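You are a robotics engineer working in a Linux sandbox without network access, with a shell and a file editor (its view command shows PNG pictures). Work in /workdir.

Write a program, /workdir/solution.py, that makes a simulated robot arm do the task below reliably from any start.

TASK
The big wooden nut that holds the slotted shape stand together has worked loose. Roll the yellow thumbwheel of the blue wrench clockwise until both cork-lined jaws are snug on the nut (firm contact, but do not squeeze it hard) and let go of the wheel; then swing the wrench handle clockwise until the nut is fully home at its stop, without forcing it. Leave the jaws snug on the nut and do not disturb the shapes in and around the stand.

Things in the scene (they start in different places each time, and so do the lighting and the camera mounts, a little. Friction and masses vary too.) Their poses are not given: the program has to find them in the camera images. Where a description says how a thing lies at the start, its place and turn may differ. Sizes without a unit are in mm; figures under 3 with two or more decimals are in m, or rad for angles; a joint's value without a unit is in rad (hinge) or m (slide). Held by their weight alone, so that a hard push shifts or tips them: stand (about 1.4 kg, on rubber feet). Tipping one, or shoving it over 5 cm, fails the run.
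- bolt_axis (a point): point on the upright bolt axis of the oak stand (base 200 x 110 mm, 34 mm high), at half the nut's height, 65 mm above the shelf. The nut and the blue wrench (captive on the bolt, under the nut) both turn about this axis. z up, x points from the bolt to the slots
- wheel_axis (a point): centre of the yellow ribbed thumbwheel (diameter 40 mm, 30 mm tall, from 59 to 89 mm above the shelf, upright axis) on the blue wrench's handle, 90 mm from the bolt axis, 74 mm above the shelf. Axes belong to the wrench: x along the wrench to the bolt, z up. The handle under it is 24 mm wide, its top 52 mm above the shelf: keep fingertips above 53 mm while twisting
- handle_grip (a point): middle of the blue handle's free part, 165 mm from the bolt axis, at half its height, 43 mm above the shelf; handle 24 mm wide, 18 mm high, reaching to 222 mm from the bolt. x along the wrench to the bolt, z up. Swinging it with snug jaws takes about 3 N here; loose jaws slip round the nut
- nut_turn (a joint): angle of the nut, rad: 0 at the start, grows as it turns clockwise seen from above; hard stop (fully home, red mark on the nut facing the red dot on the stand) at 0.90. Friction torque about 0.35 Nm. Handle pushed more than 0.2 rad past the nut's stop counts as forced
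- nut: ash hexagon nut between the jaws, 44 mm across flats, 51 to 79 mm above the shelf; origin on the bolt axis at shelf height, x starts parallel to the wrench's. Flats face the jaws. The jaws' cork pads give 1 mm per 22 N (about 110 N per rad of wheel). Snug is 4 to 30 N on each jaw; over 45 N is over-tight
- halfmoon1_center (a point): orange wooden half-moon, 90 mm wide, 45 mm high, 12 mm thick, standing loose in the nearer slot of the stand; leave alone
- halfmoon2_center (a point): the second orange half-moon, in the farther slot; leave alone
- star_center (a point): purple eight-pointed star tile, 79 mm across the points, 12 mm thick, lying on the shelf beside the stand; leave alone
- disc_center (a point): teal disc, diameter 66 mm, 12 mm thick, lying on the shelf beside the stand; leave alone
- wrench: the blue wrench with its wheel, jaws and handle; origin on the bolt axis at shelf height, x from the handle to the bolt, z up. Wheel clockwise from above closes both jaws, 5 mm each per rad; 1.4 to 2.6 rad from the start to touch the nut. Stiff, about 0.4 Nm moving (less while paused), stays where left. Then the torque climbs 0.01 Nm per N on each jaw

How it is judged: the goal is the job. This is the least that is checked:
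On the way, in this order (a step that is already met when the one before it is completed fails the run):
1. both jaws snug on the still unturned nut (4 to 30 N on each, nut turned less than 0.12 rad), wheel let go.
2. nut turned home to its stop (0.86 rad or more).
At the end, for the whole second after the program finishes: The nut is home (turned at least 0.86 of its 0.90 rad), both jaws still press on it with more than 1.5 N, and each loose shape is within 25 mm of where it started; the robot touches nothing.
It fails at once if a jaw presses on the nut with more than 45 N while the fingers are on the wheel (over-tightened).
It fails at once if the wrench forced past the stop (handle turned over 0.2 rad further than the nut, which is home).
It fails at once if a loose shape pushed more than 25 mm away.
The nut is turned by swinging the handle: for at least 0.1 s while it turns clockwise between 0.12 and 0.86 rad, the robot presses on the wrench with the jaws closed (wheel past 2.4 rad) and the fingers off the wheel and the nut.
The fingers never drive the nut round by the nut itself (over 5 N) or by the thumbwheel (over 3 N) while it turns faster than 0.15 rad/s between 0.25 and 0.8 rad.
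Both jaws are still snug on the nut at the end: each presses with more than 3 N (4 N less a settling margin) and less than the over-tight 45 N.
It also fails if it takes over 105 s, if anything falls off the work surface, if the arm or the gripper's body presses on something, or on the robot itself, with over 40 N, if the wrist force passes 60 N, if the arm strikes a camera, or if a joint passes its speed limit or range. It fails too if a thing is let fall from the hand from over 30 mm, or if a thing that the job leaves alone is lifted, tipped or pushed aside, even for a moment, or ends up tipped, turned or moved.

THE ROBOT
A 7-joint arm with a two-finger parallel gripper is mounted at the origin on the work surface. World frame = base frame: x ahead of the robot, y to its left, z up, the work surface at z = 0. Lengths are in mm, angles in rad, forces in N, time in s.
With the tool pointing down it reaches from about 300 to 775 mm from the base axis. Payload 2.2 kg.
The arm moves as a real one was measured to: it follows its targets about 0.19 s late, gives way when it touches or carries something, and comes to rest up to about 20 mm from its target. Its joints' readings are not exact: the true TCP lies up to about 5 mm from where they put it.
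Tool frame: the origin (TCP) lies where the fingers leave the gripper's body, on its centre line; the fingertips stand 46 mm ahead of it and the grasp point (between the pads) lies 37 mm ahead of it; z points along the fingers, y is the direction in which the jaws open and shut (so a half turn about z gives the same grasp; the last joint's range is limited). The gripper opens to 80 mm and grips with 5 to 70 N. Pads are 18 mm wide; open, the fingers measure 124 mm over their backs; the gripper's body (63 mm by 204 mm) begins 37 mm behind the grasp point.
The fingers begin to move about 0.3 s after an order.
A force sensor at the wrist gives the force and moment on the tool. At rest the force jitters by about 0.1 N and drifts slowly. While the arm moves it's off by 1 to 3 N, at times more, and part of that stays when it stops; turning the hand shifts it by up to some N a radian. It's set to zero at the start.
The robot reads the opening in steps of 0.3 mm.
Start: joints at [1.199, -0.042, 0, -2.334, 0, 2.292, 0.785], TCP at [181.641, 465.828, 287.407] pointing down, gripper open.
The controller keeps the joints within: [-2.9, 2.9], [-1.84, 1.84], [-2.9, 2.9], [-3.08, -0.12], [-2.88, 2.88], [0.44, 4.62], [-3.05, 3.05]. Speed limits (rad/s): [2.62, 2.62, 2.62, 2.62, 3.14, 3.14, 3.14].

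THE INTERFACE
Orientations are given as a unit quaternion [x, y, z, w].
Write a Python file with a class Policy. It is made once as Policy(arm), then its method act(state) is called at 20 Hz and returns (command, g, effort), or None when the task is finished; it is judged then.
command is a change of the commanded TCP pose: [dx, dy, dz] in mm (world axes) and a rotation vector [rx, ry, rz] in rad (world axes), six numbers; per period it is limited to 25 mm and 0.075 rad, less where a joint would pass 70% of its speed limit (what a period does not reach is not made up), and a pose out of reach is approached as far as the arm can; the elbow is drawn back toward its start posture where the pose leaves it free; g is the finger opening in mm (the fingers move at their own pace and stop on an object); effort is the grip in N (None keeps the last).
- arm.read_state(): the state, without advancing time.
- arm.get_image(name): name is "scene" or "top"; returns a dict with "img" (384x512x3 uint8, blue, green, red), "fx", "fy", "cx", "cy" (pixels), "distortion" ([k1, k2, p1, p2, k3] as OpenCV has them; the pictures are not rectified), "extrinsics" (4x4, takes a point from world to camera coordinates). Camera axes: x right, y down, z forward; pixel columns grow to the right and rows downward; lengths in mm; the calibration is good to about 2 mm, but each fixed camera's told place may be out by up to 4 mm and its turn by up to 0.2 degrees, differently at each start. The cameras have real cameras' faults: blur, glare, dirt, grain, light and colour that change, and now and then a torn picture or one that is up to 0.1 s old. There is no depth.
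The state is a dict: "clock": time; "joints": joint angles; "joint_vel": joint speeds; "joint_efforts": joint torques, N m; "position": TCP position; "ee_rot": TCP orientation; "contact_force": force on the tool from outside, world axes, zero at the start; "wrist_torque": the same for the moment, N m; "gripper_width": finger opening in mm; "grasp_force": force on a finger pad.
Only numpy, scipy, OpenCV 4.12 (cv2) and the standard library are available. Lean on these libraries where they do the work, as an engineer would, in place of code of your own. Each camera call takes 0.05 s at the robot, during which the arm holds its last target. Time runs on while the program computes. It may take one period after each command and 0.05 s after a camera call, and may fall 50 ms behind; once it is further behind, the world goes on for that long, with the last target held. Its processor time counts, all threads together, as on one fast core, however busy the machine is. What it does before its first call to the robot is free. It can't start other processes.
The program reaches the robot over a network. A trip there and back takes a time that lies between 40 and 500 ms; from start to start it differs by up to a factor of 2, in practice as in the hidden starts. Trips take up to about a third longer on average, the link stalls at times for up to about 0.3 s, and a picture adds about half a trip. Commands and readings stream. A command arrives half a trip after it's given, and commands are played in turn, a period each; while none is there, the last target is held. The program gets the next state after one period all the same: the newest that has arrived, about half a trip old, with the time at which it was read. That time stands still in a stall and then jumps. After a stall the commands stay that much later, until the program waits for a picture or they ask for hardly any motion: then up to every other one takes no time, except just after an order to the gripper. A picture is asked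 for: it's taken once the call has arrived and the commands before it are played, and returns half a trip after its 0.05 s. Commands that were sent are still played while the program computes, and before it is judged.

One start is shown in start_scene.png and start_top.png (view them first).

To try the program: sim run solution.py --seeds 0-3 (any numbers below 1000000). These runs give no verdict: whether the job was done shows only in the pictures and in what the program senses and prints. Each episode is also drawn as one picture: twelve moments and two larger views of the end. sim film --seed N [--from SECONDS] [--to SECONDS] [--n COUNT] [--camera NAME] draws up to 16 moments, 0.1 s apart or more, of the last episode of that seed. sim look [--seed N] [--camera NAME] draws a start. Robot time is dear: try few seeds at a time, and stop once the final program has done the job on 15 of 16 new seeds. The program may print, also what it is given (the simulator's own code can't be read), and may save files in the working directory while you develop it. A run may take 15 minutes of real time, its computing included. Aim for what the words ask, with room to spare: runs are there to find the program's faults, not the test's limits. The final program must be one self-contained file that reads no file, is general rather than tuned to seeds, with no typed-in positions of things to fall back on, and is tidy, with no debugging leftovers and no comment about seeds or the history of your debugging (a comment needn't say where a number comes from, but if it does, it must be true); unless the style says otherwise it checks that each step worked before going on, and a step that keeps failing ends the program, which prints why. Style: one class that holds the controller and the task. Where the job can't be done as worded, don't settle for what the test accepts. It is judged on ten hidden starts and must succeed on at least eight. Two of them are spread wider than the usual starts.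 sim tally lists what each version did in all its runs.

```bash
cd /workdir; ls -la; sim --help; nproc; python3 -c "import cv2,scipy;print(cv2.__version__,scipy.__version__)"
```

View /workdir/start_scene.png

View /workdir/start_top.png

```text
total 448
drwxr-xr-x  3 agent agent   4096 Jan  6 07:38 .
drwxr-xr-x 23 root  root    4096 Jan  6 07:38 ..
drwxr-xr-x  2 agent agent   4096 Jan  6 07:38 pics
-rw-r--r--  1 agent agent 230289 Jan  1  1970 start_scene.png
-rw-r--r--  1 agent agent 211966 Jan  1  1970 start_top.png
usage: sim [-h] {run,look,film,tally} ...

positional arguments:
  {run,look,film,tally}

options:
  -h, --help            show this help message and exit
4
4.12.0 1.16.1
```

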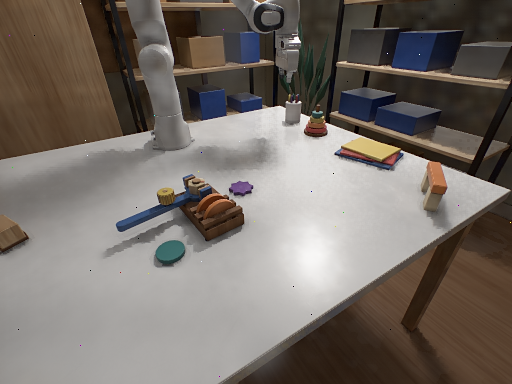

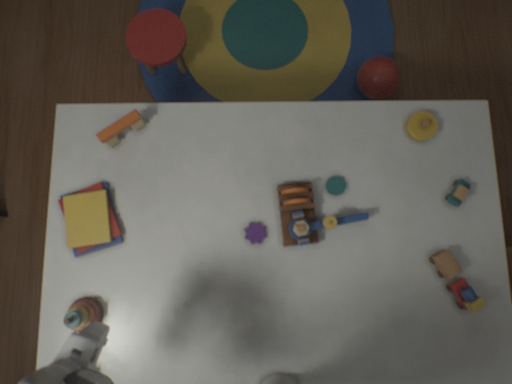

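```bash
cd /workdir; ls pics; for c in run look film tally; do sim $c --help; done; python3 -c "
import cv2
a=cv2.imread('start_scene.png')[160:280,100:270];b=cv2.imread('start_top.png')[160:280,230:400]
import numpy as np
cv2.imwrite('z.png',np.vstack([cv2.resize(x,None,fx=6,fy=6,interpolation=cv2.INTER_CUBIC) for x in (a,b)]))"
```

View /workdir/z.png

```text
usage: sim run [-h] [--seeds SEEDS] [--film] program

positional arguments:
  program

options:
  -h, --help     show this help message and exit
  --seeds SEEDS
  --film
usage: sim look [-h] [--seed SEED] [--camera CAMERA]

options:
  -h, --help       show this help message and exit
  --seed SEED
  --camera CAMERA
usage: sim film [-h] [--seed SEED] [--from START] [--to STOP] [--n N]
                [--camera CAMERA]

options:
  -h, --help       show this help message and exit
  --seed SEED
  --from START
  --to STOP
  --n N
  --camera CAMERA
usage: sim tally [-h] [program]

positional arguments:
  program

options:
  -h, --help  show this help message and exit
```

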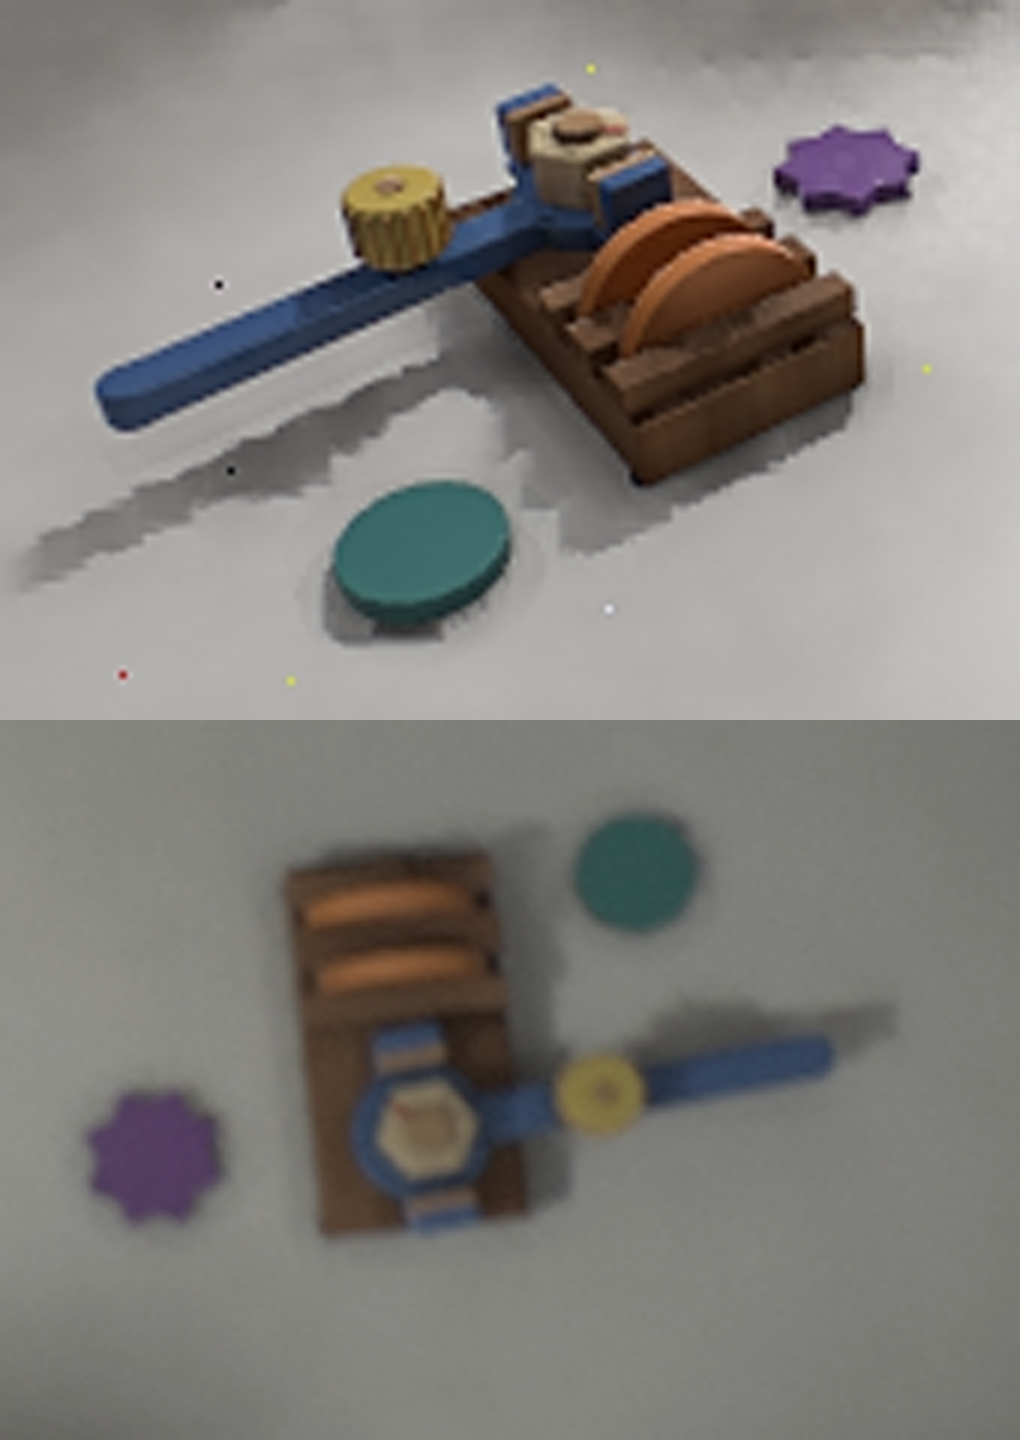

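```bash
cd /workdir; for s in 1 2 3 4 5 6 7 8; do sim look --seed $s --camera top; done; sim look --seed 1;  ls pics
mkdir -p data
cat > cap.py <<'E'
import numpy as np, pickle, time, os
class Policy:
    def __init__(s, arm):
        s.arm=arm
    def act(s, st):
        d={'st':st,'top':[],'scene':[]}
        for i in range(3):
            for n in ('top','scene'):
                d[n].append(s.arm.get_image(n)); print(n, s.arm.read_state()['clock'])
        k=len(os.listdir('data'))
        pickle.dump(d,open(f'data/cap{k}.pkl','wb'))
        print(st)
        for n in ('top','scene'): print({a:b for a,b in d[n][0].items() if a!='img'})
        return None
E
sim run cap.py --seeds 0; ls data pics
```

```text
picture: /workdir/pics/look_1.png
picture: /workdir/pics/look_2.png
picture: /workdir/pics/look_3.png
picture: /workdir/pics/look_4.png
picture: /workdir/pics/look_5.png
picture: /workdir/pics/look_6.png
picture: /workdir/pics/look_7.png
picture: /workdir/pics/look_8.png
picture: /workdir/pics/look_9.png
look_1.png
look_2.png
look_3.png
look_4.png
look_5.png
look_6.png
look_7.png
look_8.png
look_9.png
seed 0: ran (2.71 s)
  peaks (forces smoothed over 0.04 s; joint_speed as a share of its limit): {'wrist_N': 0.02, 'joint_speed': 0.0}
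  printed:
    top 0.1667
    scene 0.4083
    top 0.6333
    scene 0.85
    top 1.125
    scene 1.3333
    {'clock': 0.0, 'joints': array([ 1.19889111e+00, -3.85328302e-02,  1.16820078e-04, -2.33492384e+00,
            7.78792692e-09,  2.29254682e+00,  7.85416577e-01]), 'joint_vel': array([-0.00108129, -0.0007738 , -0.00098243, -0.00068376,  0.00019012,
            0.0017845 ,  0.00013635]), 'joint_efforts': array([-6.07764223e-02, -2.72499180e+01, -1.74916631e-02,  2.11224752e+01,
            4.64620733e-01,  2.41239534e+00,  5.50297095e-02]), 'position': array([181.50235333, 465.4830045 , 285.51036011]), 'ee_rot': array([ 0.82561962,  0.56422385, -0.00158563,  0.00108638]), 'contact_force': array([0., 0., 0.]), 'wrist_torque': array([-0.00266473, -0.00172365, -0.00400818]), 'grasp_force': 0.0, 'gripper_width': 80.47800000000001}
    {'fx': 368.848, 'fy': 368.73066666666665, 'cx': 257.58, 'cy': 191.2493333333333, 'distortion': array([ 7.630e-03, -4.988e-02, -9.000e-05, -4.700e-04,  3.309e-02]), 'extrinsics': array([[-5.89544958e-03, -9.99980649e-01,  1.98652543e-03,
             5.80689129e+01],
           [-9.88278649e-01,  5.52338788e-03, -1.52560823e-01,
             6.16201670e+02],
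           [ 1.52546898e-01, -2.86265531e-03, -9.88292087e-01,
             1.12000819e+03],
           [ 0.00000000e+00,  0.00000000e+00,  0.00000000e+00,
             1.00000000e+00]])}
    {'fx': 263.04, 'fy': 263.04, 'cx': 255.5, 'cy': 191.5, 'distortion': array([-0.0076,  0.0103,  0.    ,  0.    ,  0.    ]), 'extrinsics': array([[ 5.16583490e-01,  8.56230743e-01,  3.22685472e-03,
            -3.70001898e+02],
           [ 4.66863328e-01, -2.78506112e-01, -8.39328885e-01,
            -2.07276911e+02],
           [-7.17760496e-01,  4.35089945e-01, -5.43614394e-01,
             1.17759417e+03],
           [ 0.00000000e+00,  0.00000000e+00,  0.00000000e+00,
             1.00000000e+00]])}
1 run
data:
cap0.pkl

pics:
look_1.png
look_2.png
look_3.png
look_4.png
look_5.png
look_6.png
look_7.png
look_8.png
look_9.png
```

```bash
cd /workdir; python3 -c "
import cv2,numpy as np
I=[cv2.imread(f'pics/look_{i}.png') for i in range(1,10)]
print([i.shape for i in I])
I=[cv2.resize(i,(512,384)) for i in I]
cv2.imwrite('z.png',np.vstack([np.hstack(I[k*3:k*3+3]) for k in range(3)]))"
```

View /workdir/z.png

```text
[(384, 512, 3), (384, 512, 3), (384, 512, 3), (384, 512, 3), (384, 512, 3), (384, 512, 3), (384, 512, 3), (384, 512, 3), (384, 512, 3)]
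```

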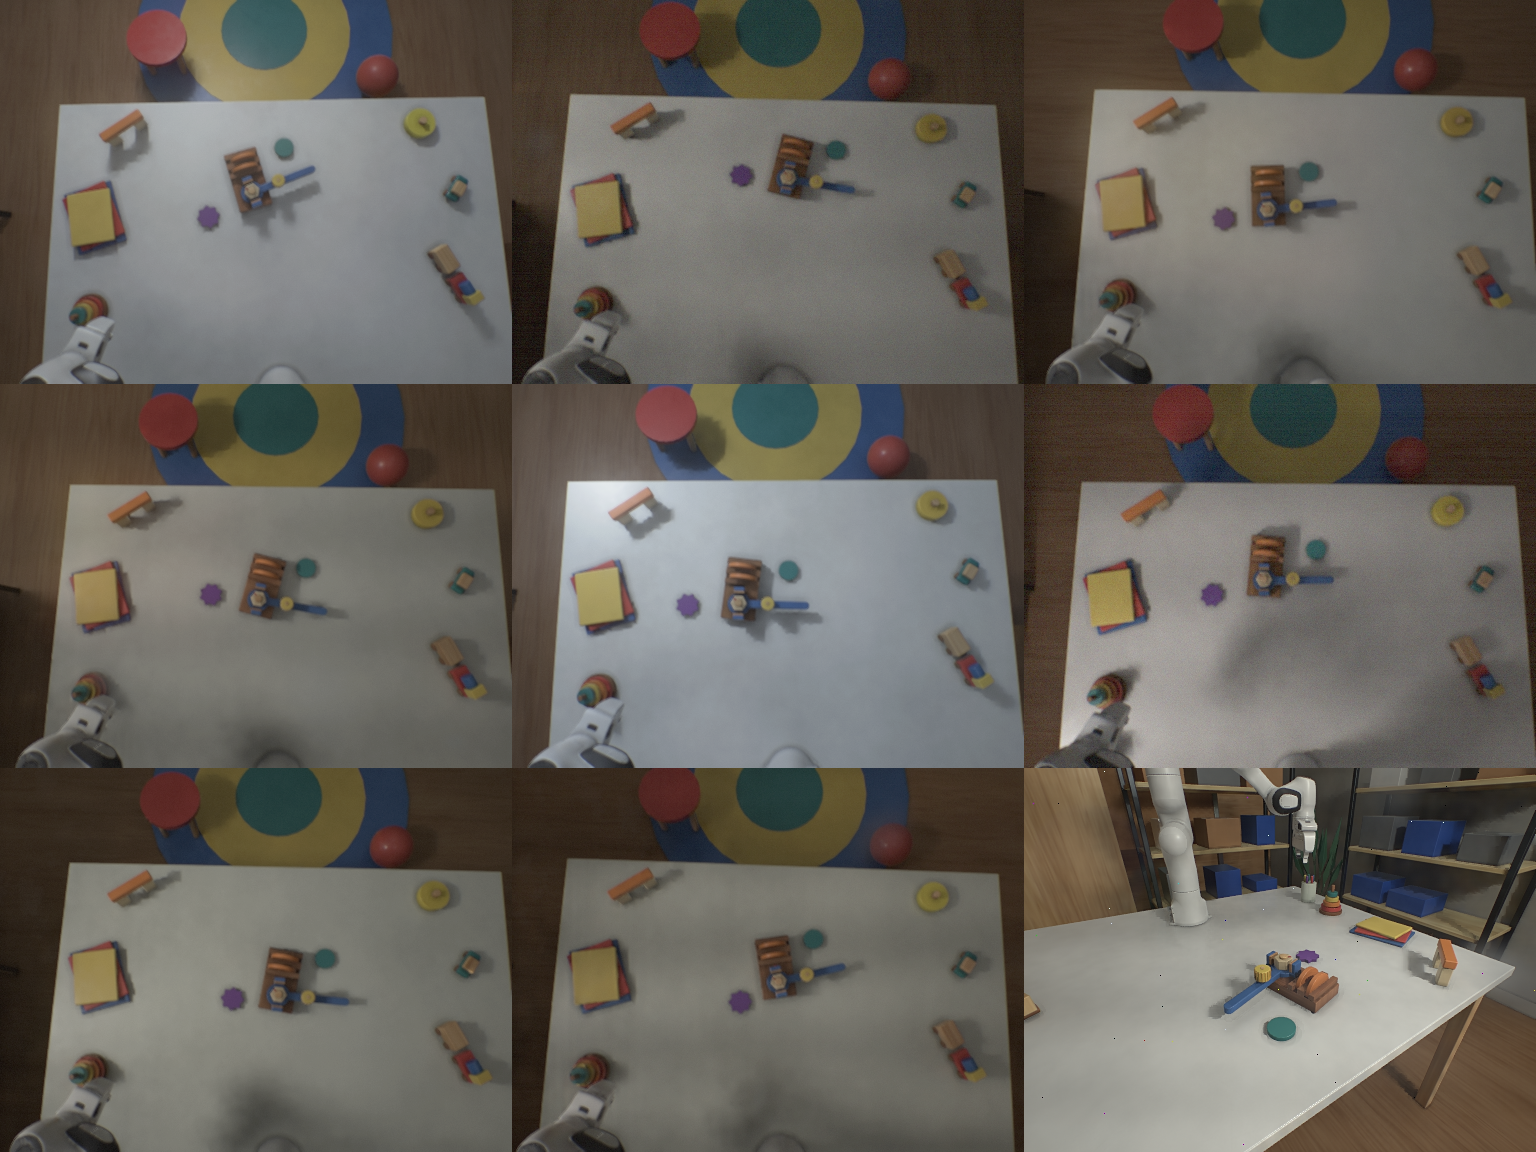

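```bash
cd /workdir; for s in 2 3 4 5 6 7 8; do sim look --seed $s --camera scene; done >/dev/null
cat > v0.py <<'E'
import cv2,numpy as np,pickle
d=pickle.load(open('data/cap0.pkl','rb'))
for n in('top','scene'):
    E=d[n][0]['extrinsics'];print(n,-E[:3,:3].T@E[:3,3])
rows=[]
for i in list(range(1,9)):
    im=cv2.imread(f'pics/look_{i}.png')[120:260,200:380].astype(np.float32)
    im=im/np.median(im.reshape(-1,3),axis=0)
    b,g,r=cv2.split(im);s=b+g+r+.1
    bl=np.minimum(b-r,2*(b-g))/s; ye=np.minimum(g-b,3*g-2*r-b+0.3*(g-b))/s
    rows.append(np.hstack([im*170,cv2.merge([bl*1000,ye*1000,ye*1000])]))
o=np.vstack([np.hstack(rows[k:k+2]) for k in range(0,8,2)])
cv2.imwrite('z.png',cv2.resize(np.clip(o,0,255).astype(np.uint8),None,fx=2.2,fy=2.2))
I=[cv2.imread(f'pics/look_{i}.png')[150:310,100:340] for i in range(9,17)]
cv2.imwrite('z2.png',cv2.resize(np.vstack([np.hstack(I[k:k+2]) for k in range(0,8,2)]),None,fx=2.5,fy=2.5,interpolation=cv2.INTER_CUBIC))
E
python3 v0.py
```

View /workdir/z.png

View /workdir/z2.png

```text
top [ 438.46752021   57.87046572 1200.78810872]
scene [1133.13743682 -253.28026974  467.37758524]
```

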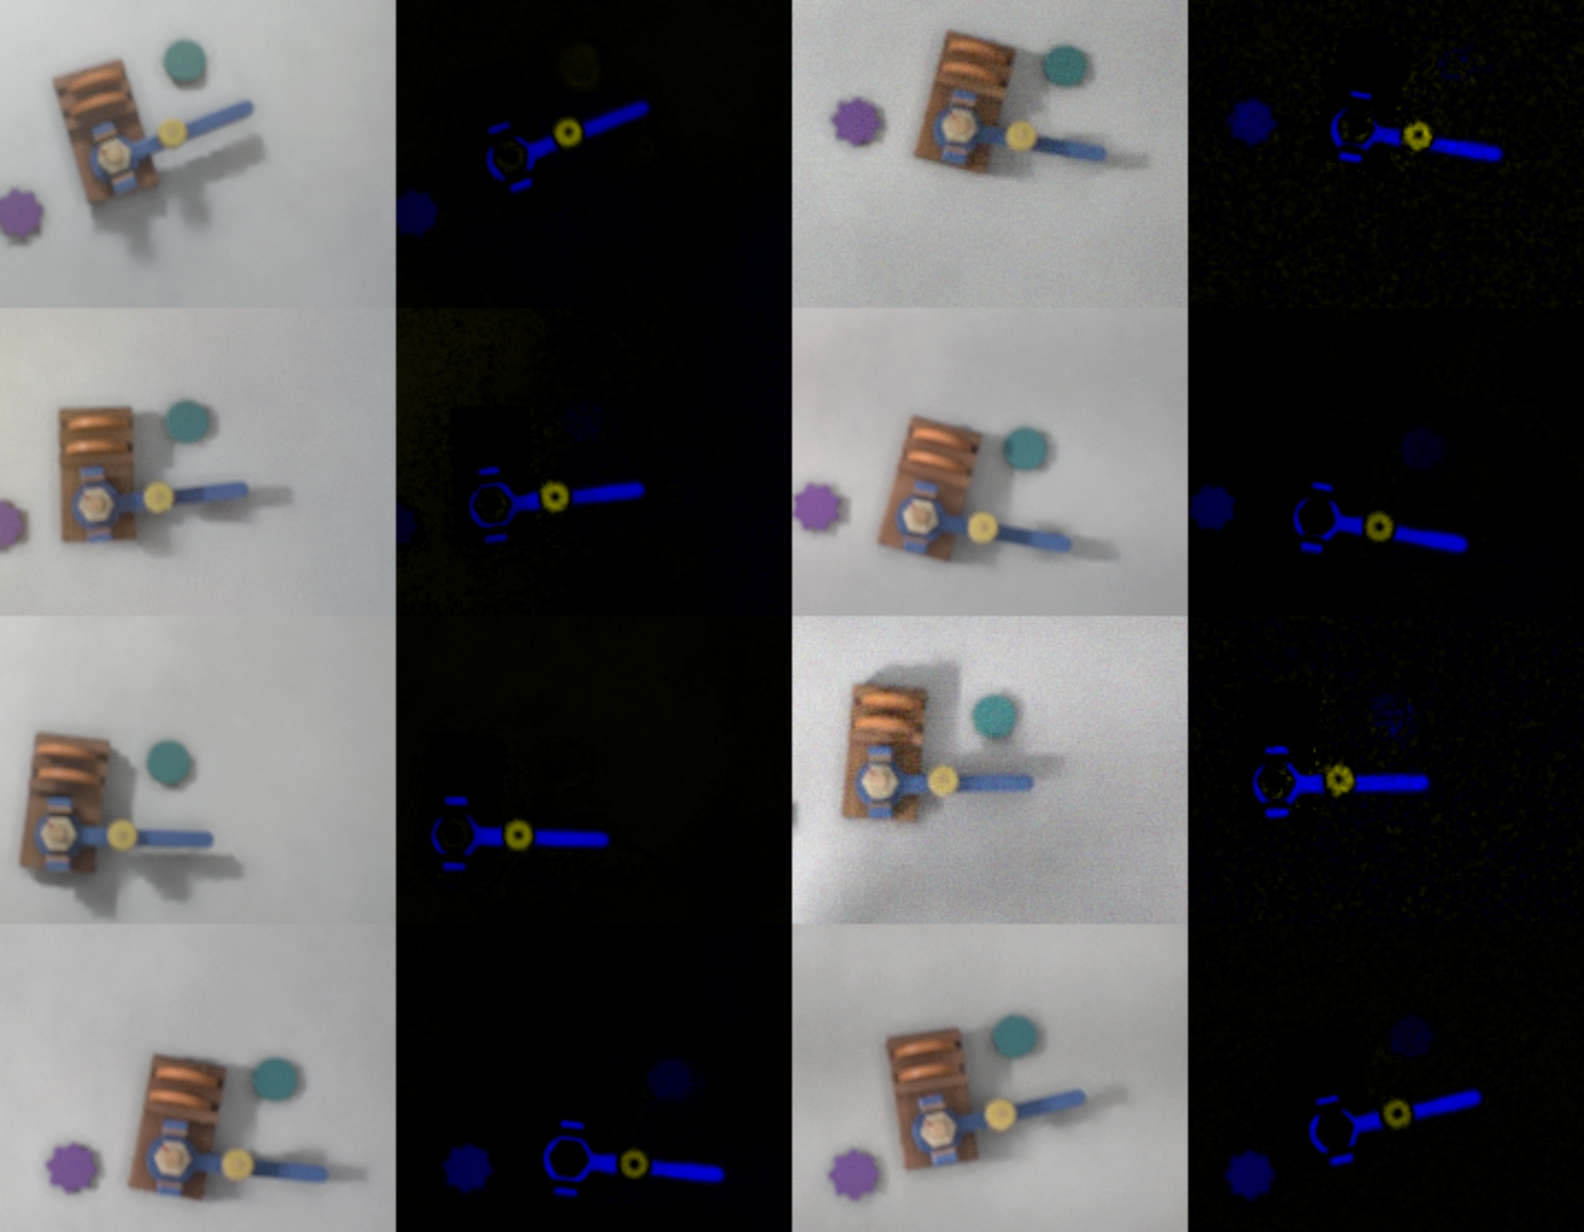

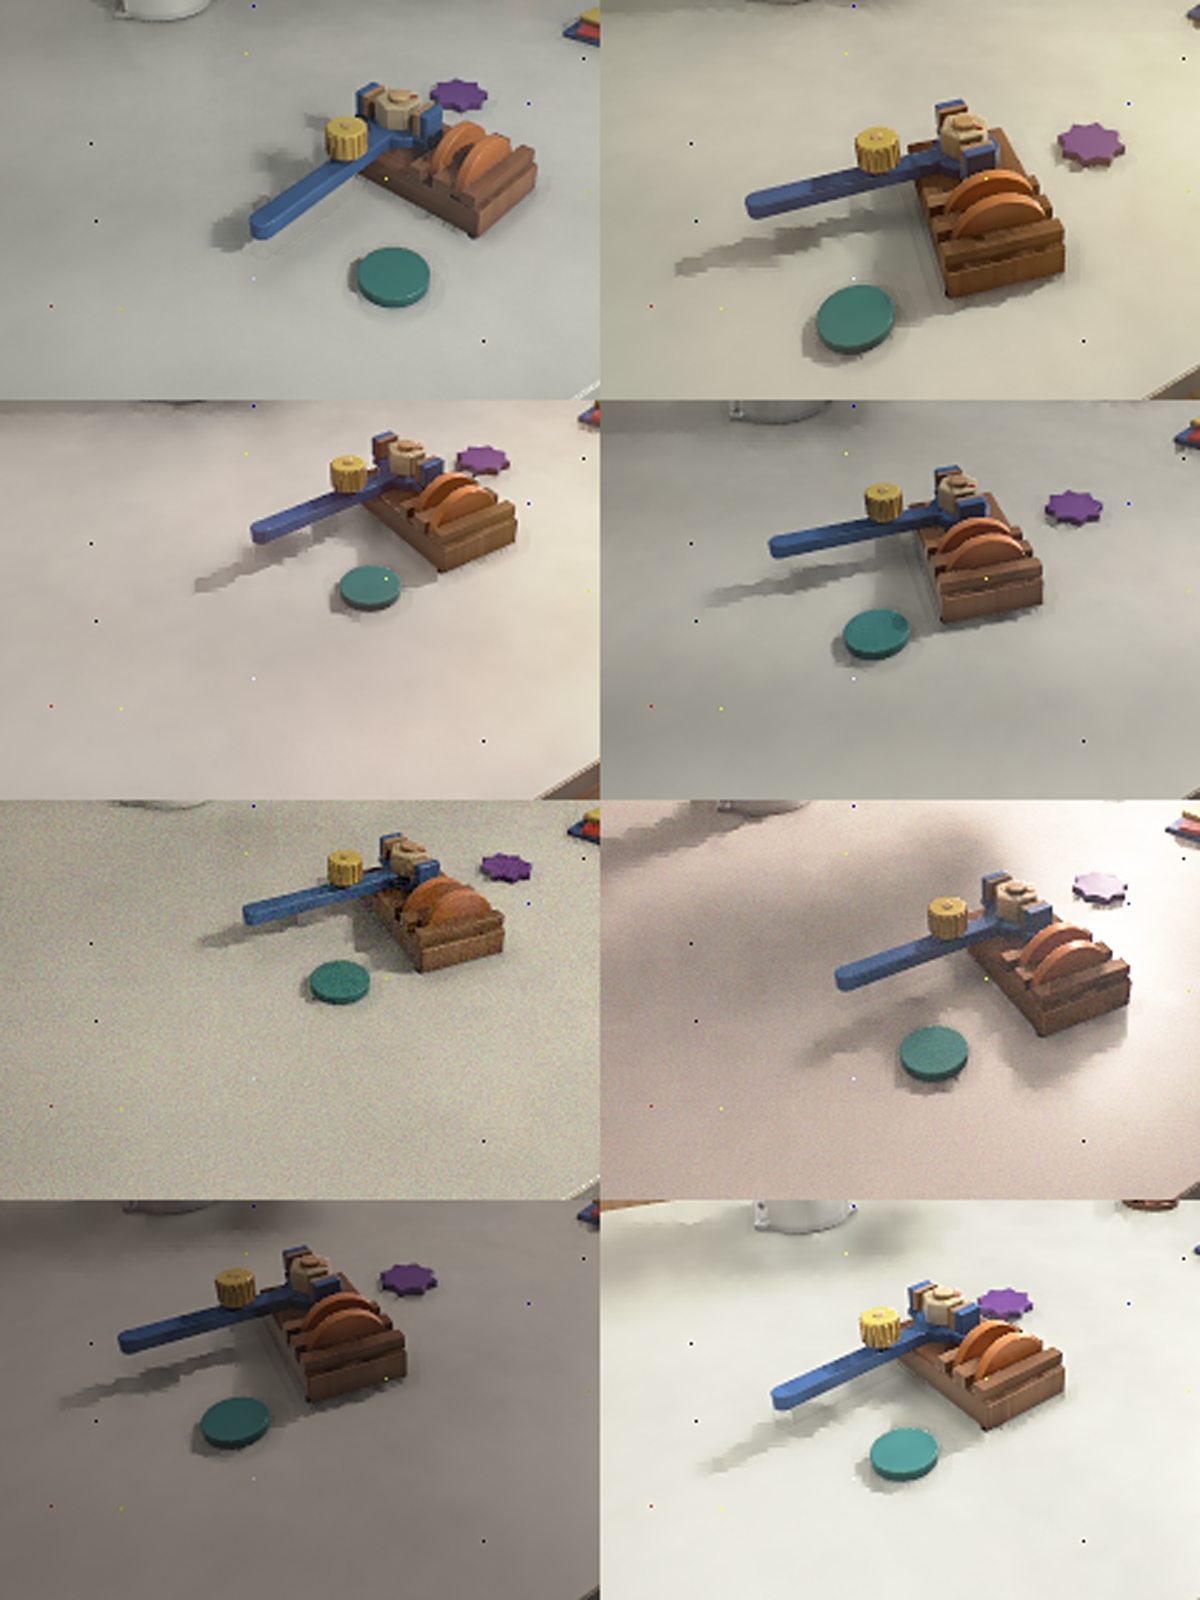

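```bash
cd /workdir; cat > vis.py <<'E'
import cv2, numpy as np
def unit(a): return np.array([np.cos(a), np.sin(a)])
def project(view, pts):
    E=view['extrinsics']
    K=np.array([[view['fx'],0,view['cx']],[0,view['fy'],view['cy']],[0,0,1]])
    c=pts.reshape(-1,3)@E[:3,:3].T+E[:3,3]
    uv,_=cv2.projectPoints(c,np.zeros(3),np.zeros(3),K,np.asarray(view['distortion'],float))
    return uv.reshape(pts.shape[:-1]+(2,)).astype(np.float32)
def plan(view, origin, angle, xs, ys, z):
    X,Y=np.meshgrid(xs,ys)
    xy=origin+X[...,None]*unit(angle)+Y[...,None]*unit(angle+np.pi/2)
    uv=project(view,np.dstack([xy,np.full(X.shape,float(z))]))
    return cv2.remap(view['img'],uv,None,cv2.INTER_LINEAR,borderMode=cv2.BORDER_REPLICATE)
def make(frames):
    v=dict(frames[0]); v['img']=np.median([f['img'] for f in frames],axis=0).astype(np.float32)
    t=plan(v,np.zeros(2),0,np.arange(300,760,10.),np.arange(-300,300,10.),0)
    v['img']=v['img']/np.median(t.reshape(-1,3),axis=0).astype(np.float32)
    return v
def colours(im):
    b,g,r=cv2.split(im); s=b+g+r+.1
    blue=np.minimum(b-r,2*(b-g))/s*(g>r-.03*s)
    yellow=np.minimum(g-b,3*(g-b)-2*(r-g))/s
    return np.clip((blue-.03)/.08,0,1),np.clip((yellow-.06)/.07,0,1)
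def search(v):
    P=4.; xs=np.arange(100,1000,P); ys=np.arange(-600,600,P)
    im=np.dstack(colours(plan(v,np.zeros(2),0,xs,ys,60)))
    n=36; X,Y=np.meshgrid(np.arange(-n,n+1)*P,np.arange(-n,n+1)*P)
    best=(-1,)
    for a in np.arange(0,2*np.pi,np.pi/30):
        u=X*np.cos(a)+Y*np.sin(a); w=Y*np.cos(a)-X*np.sin(a)
        wheel=np.hypot(u,w)<20
        T=np.dstack([(abs(w)<12)&(u>-132)&(u<60)&~wheel,wheel]).astype(np.float32)
        R=cv2.matchTemplate(im,T,cv2.TM_CCORR)
        print if 0 else 0
        S=cv2.matchTemplate(im,np.dstack([(abs(w)<36)&(abs(w)>16)&(u>-144)&(u<50)|(abs(w)<16)&(u<-136),(np.hypot(u,w)<40)&(np.hypot(u,w)>26)]).astype(np.float32),cv2.TM_CCORR)
        _,m,_,l=cv2.minMaxLoc((R-.5*S)/T.sum())
        if m>best[0]: best=(m,np.array([xs[l[0]+n],ys[l[1]+n]]),a)
    return best
def wheel(v,c):
    g=np.arange(-45,45.1,1.5);X,Y=np.meshgrid(g,g)
    y=colours(plan(v,c,0,g,g,74))[1]
    n,L,st,ce=cv2.connectedComponentsWithStats((y>.4).astype(np.uint8))
    k=1+np.argmax(st[1:,4])
    m=np.zeros_like(L,np.uint8); cv2.fillConvexPoly(m,cv2.convexHull(cv2.findNonZero((L==k).astype(np.uint8))),1)
    return c+np.array([X[m>0].mean(),Y[m>0].mean()]),m.sum()*2.25
def handle(v,c,a):
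    for _ in range(2):
        xs=np.arange(-118,-40,2.);ys=np.arange(-36,36.1,1.5)
        b=colours(plan(v,c,a,xs,ys,43))[0]
        w=b.sum(0); mid=(b*ys[:,None]).sum(0)/np.maximum(w,1e-6)
        p=np.polyfit(xs,mid,1,w=w)
        c=c+p[1]*unit(a+np.pi/2); a=a+np.arctan(p[0])
    return c,a,np.median(w)*1.5
def jaws(v,c,a):
    xs=np.arange(-12,12.1,2.);ys=np.arange(-62,62.1,.5)
    im=plan(v,c+90*unit(a),a,xs,ys,79)
    b,g,r=cv2.split(im);p=((b-r)/(b+g+r)).mean(1)
    return ys,p
E
cat > v1.py <<'E'
from vis import *
import pickle,time
d=pickle.load(open('data/cap0.pkl','rb'))
t=make(d['top']);s=make(d['scene'])
t0=time.time();m,c,a=search(t);print(m,c,a,time.time()-t0)
for v in(t,s): 
    w=wheel(v,c);print(w,handle(v,w[0],a))
for i in range(1,9):
    f=dict(d['top'][0]);f['img']=cv2.imread(f'pics/look_{i}.png');v=make([f])
    m,c,a=search(v);w=wheel(v,c);h=handle(v,w[0],a);print(round(m,2),c,round(a,2),w,h)
    ys,p=jaws(v,w[0],h[1]);print('   ',ys[:70][p[:70].argmax()],ys[-70:][p[-70:].argmax()])
E
python3 v1.py
```

```text
0.8179768323898315 [632. -20.] 1.361356816555577 0.8957102298736572
(array([636.0052356 , -21.86910995]), np.float64(1289.25)) (array([634.7559827 , -21.60383362]), np.float64(1.3734002366584543), np.float32(25.42897))
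(array([620.62724936, -19.46658098]), np.float64(2625.75)) (array([622.49592409, -19.86317656]), np.float64(1.3662790392295157), np.float32(42.169167))
0.7 [644.  -8.] 1.99 (array([646.82580645,  -8.46451613]), np.float64(1046.25)) (array([646.79106897,  -8.47983304]), np.float64(1.9430499252903841), np.float32(21.267532))
    -42.0 44.0
0.78 [640. -88.] 1.36 (array([642.8820841, -89.4095064]), np.float64(1230.75)) (array([640.82696444, -88.97404371]), np.float64(1.4040239709291418), np.float32(24.106552))
    -44.5 46.0
0.8 [568.  12.] 1.68 (array([567.94045369,  11.08979206]), np.float64(1190.25)) (array([568.17561877,  11.11450521]), np.float64(1.6781064361903075), np.float32(23.444109))
    -46.0 48.0
0.8 [524. -32.] 1.36 (array([525.8365019 , -33.09220532]), np.float64(1183.5)) (array([523.73028427, -32.64602926]), np.float64(1.397327821190526), np.float32(24.757244))
    -42.0 43.5
0.83 [524.  64.] 1.57 (array([526.23255814,  62.33430233]), np.float64(1161.0)) (array([525.57399118,  62.33332572]), np.float64(1.5364179432063783), np.float32(22.97844))
    -43.5 45.0
0.83 [604.  24.] 1.57 (array([604.03571429,  21.26373626]), np.float64(1228.5)) (array([602.82570479,  21.26376299]), np.float64(1.57360285693485), np.float32(26.022686))
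    -40.5 46.5
0.8 [496. -96.] 1.47 (array([496.0027933 , -97.60055866]), np.float64(1208.25)) (array([495.18307899, -97.51431331]), np.float64(1.4686253494029275), np.float32(24.98164))
    -45.5 46.5
0.8 [564. -56.] 1.78 (array([565.9281768 , -58.56353591]), np.float64(1221.75)) (array([565.45217608, -58.66709959]), np.float64(1.8055444385336852), np.float32(24.81566))
    -41.5 43.0
```

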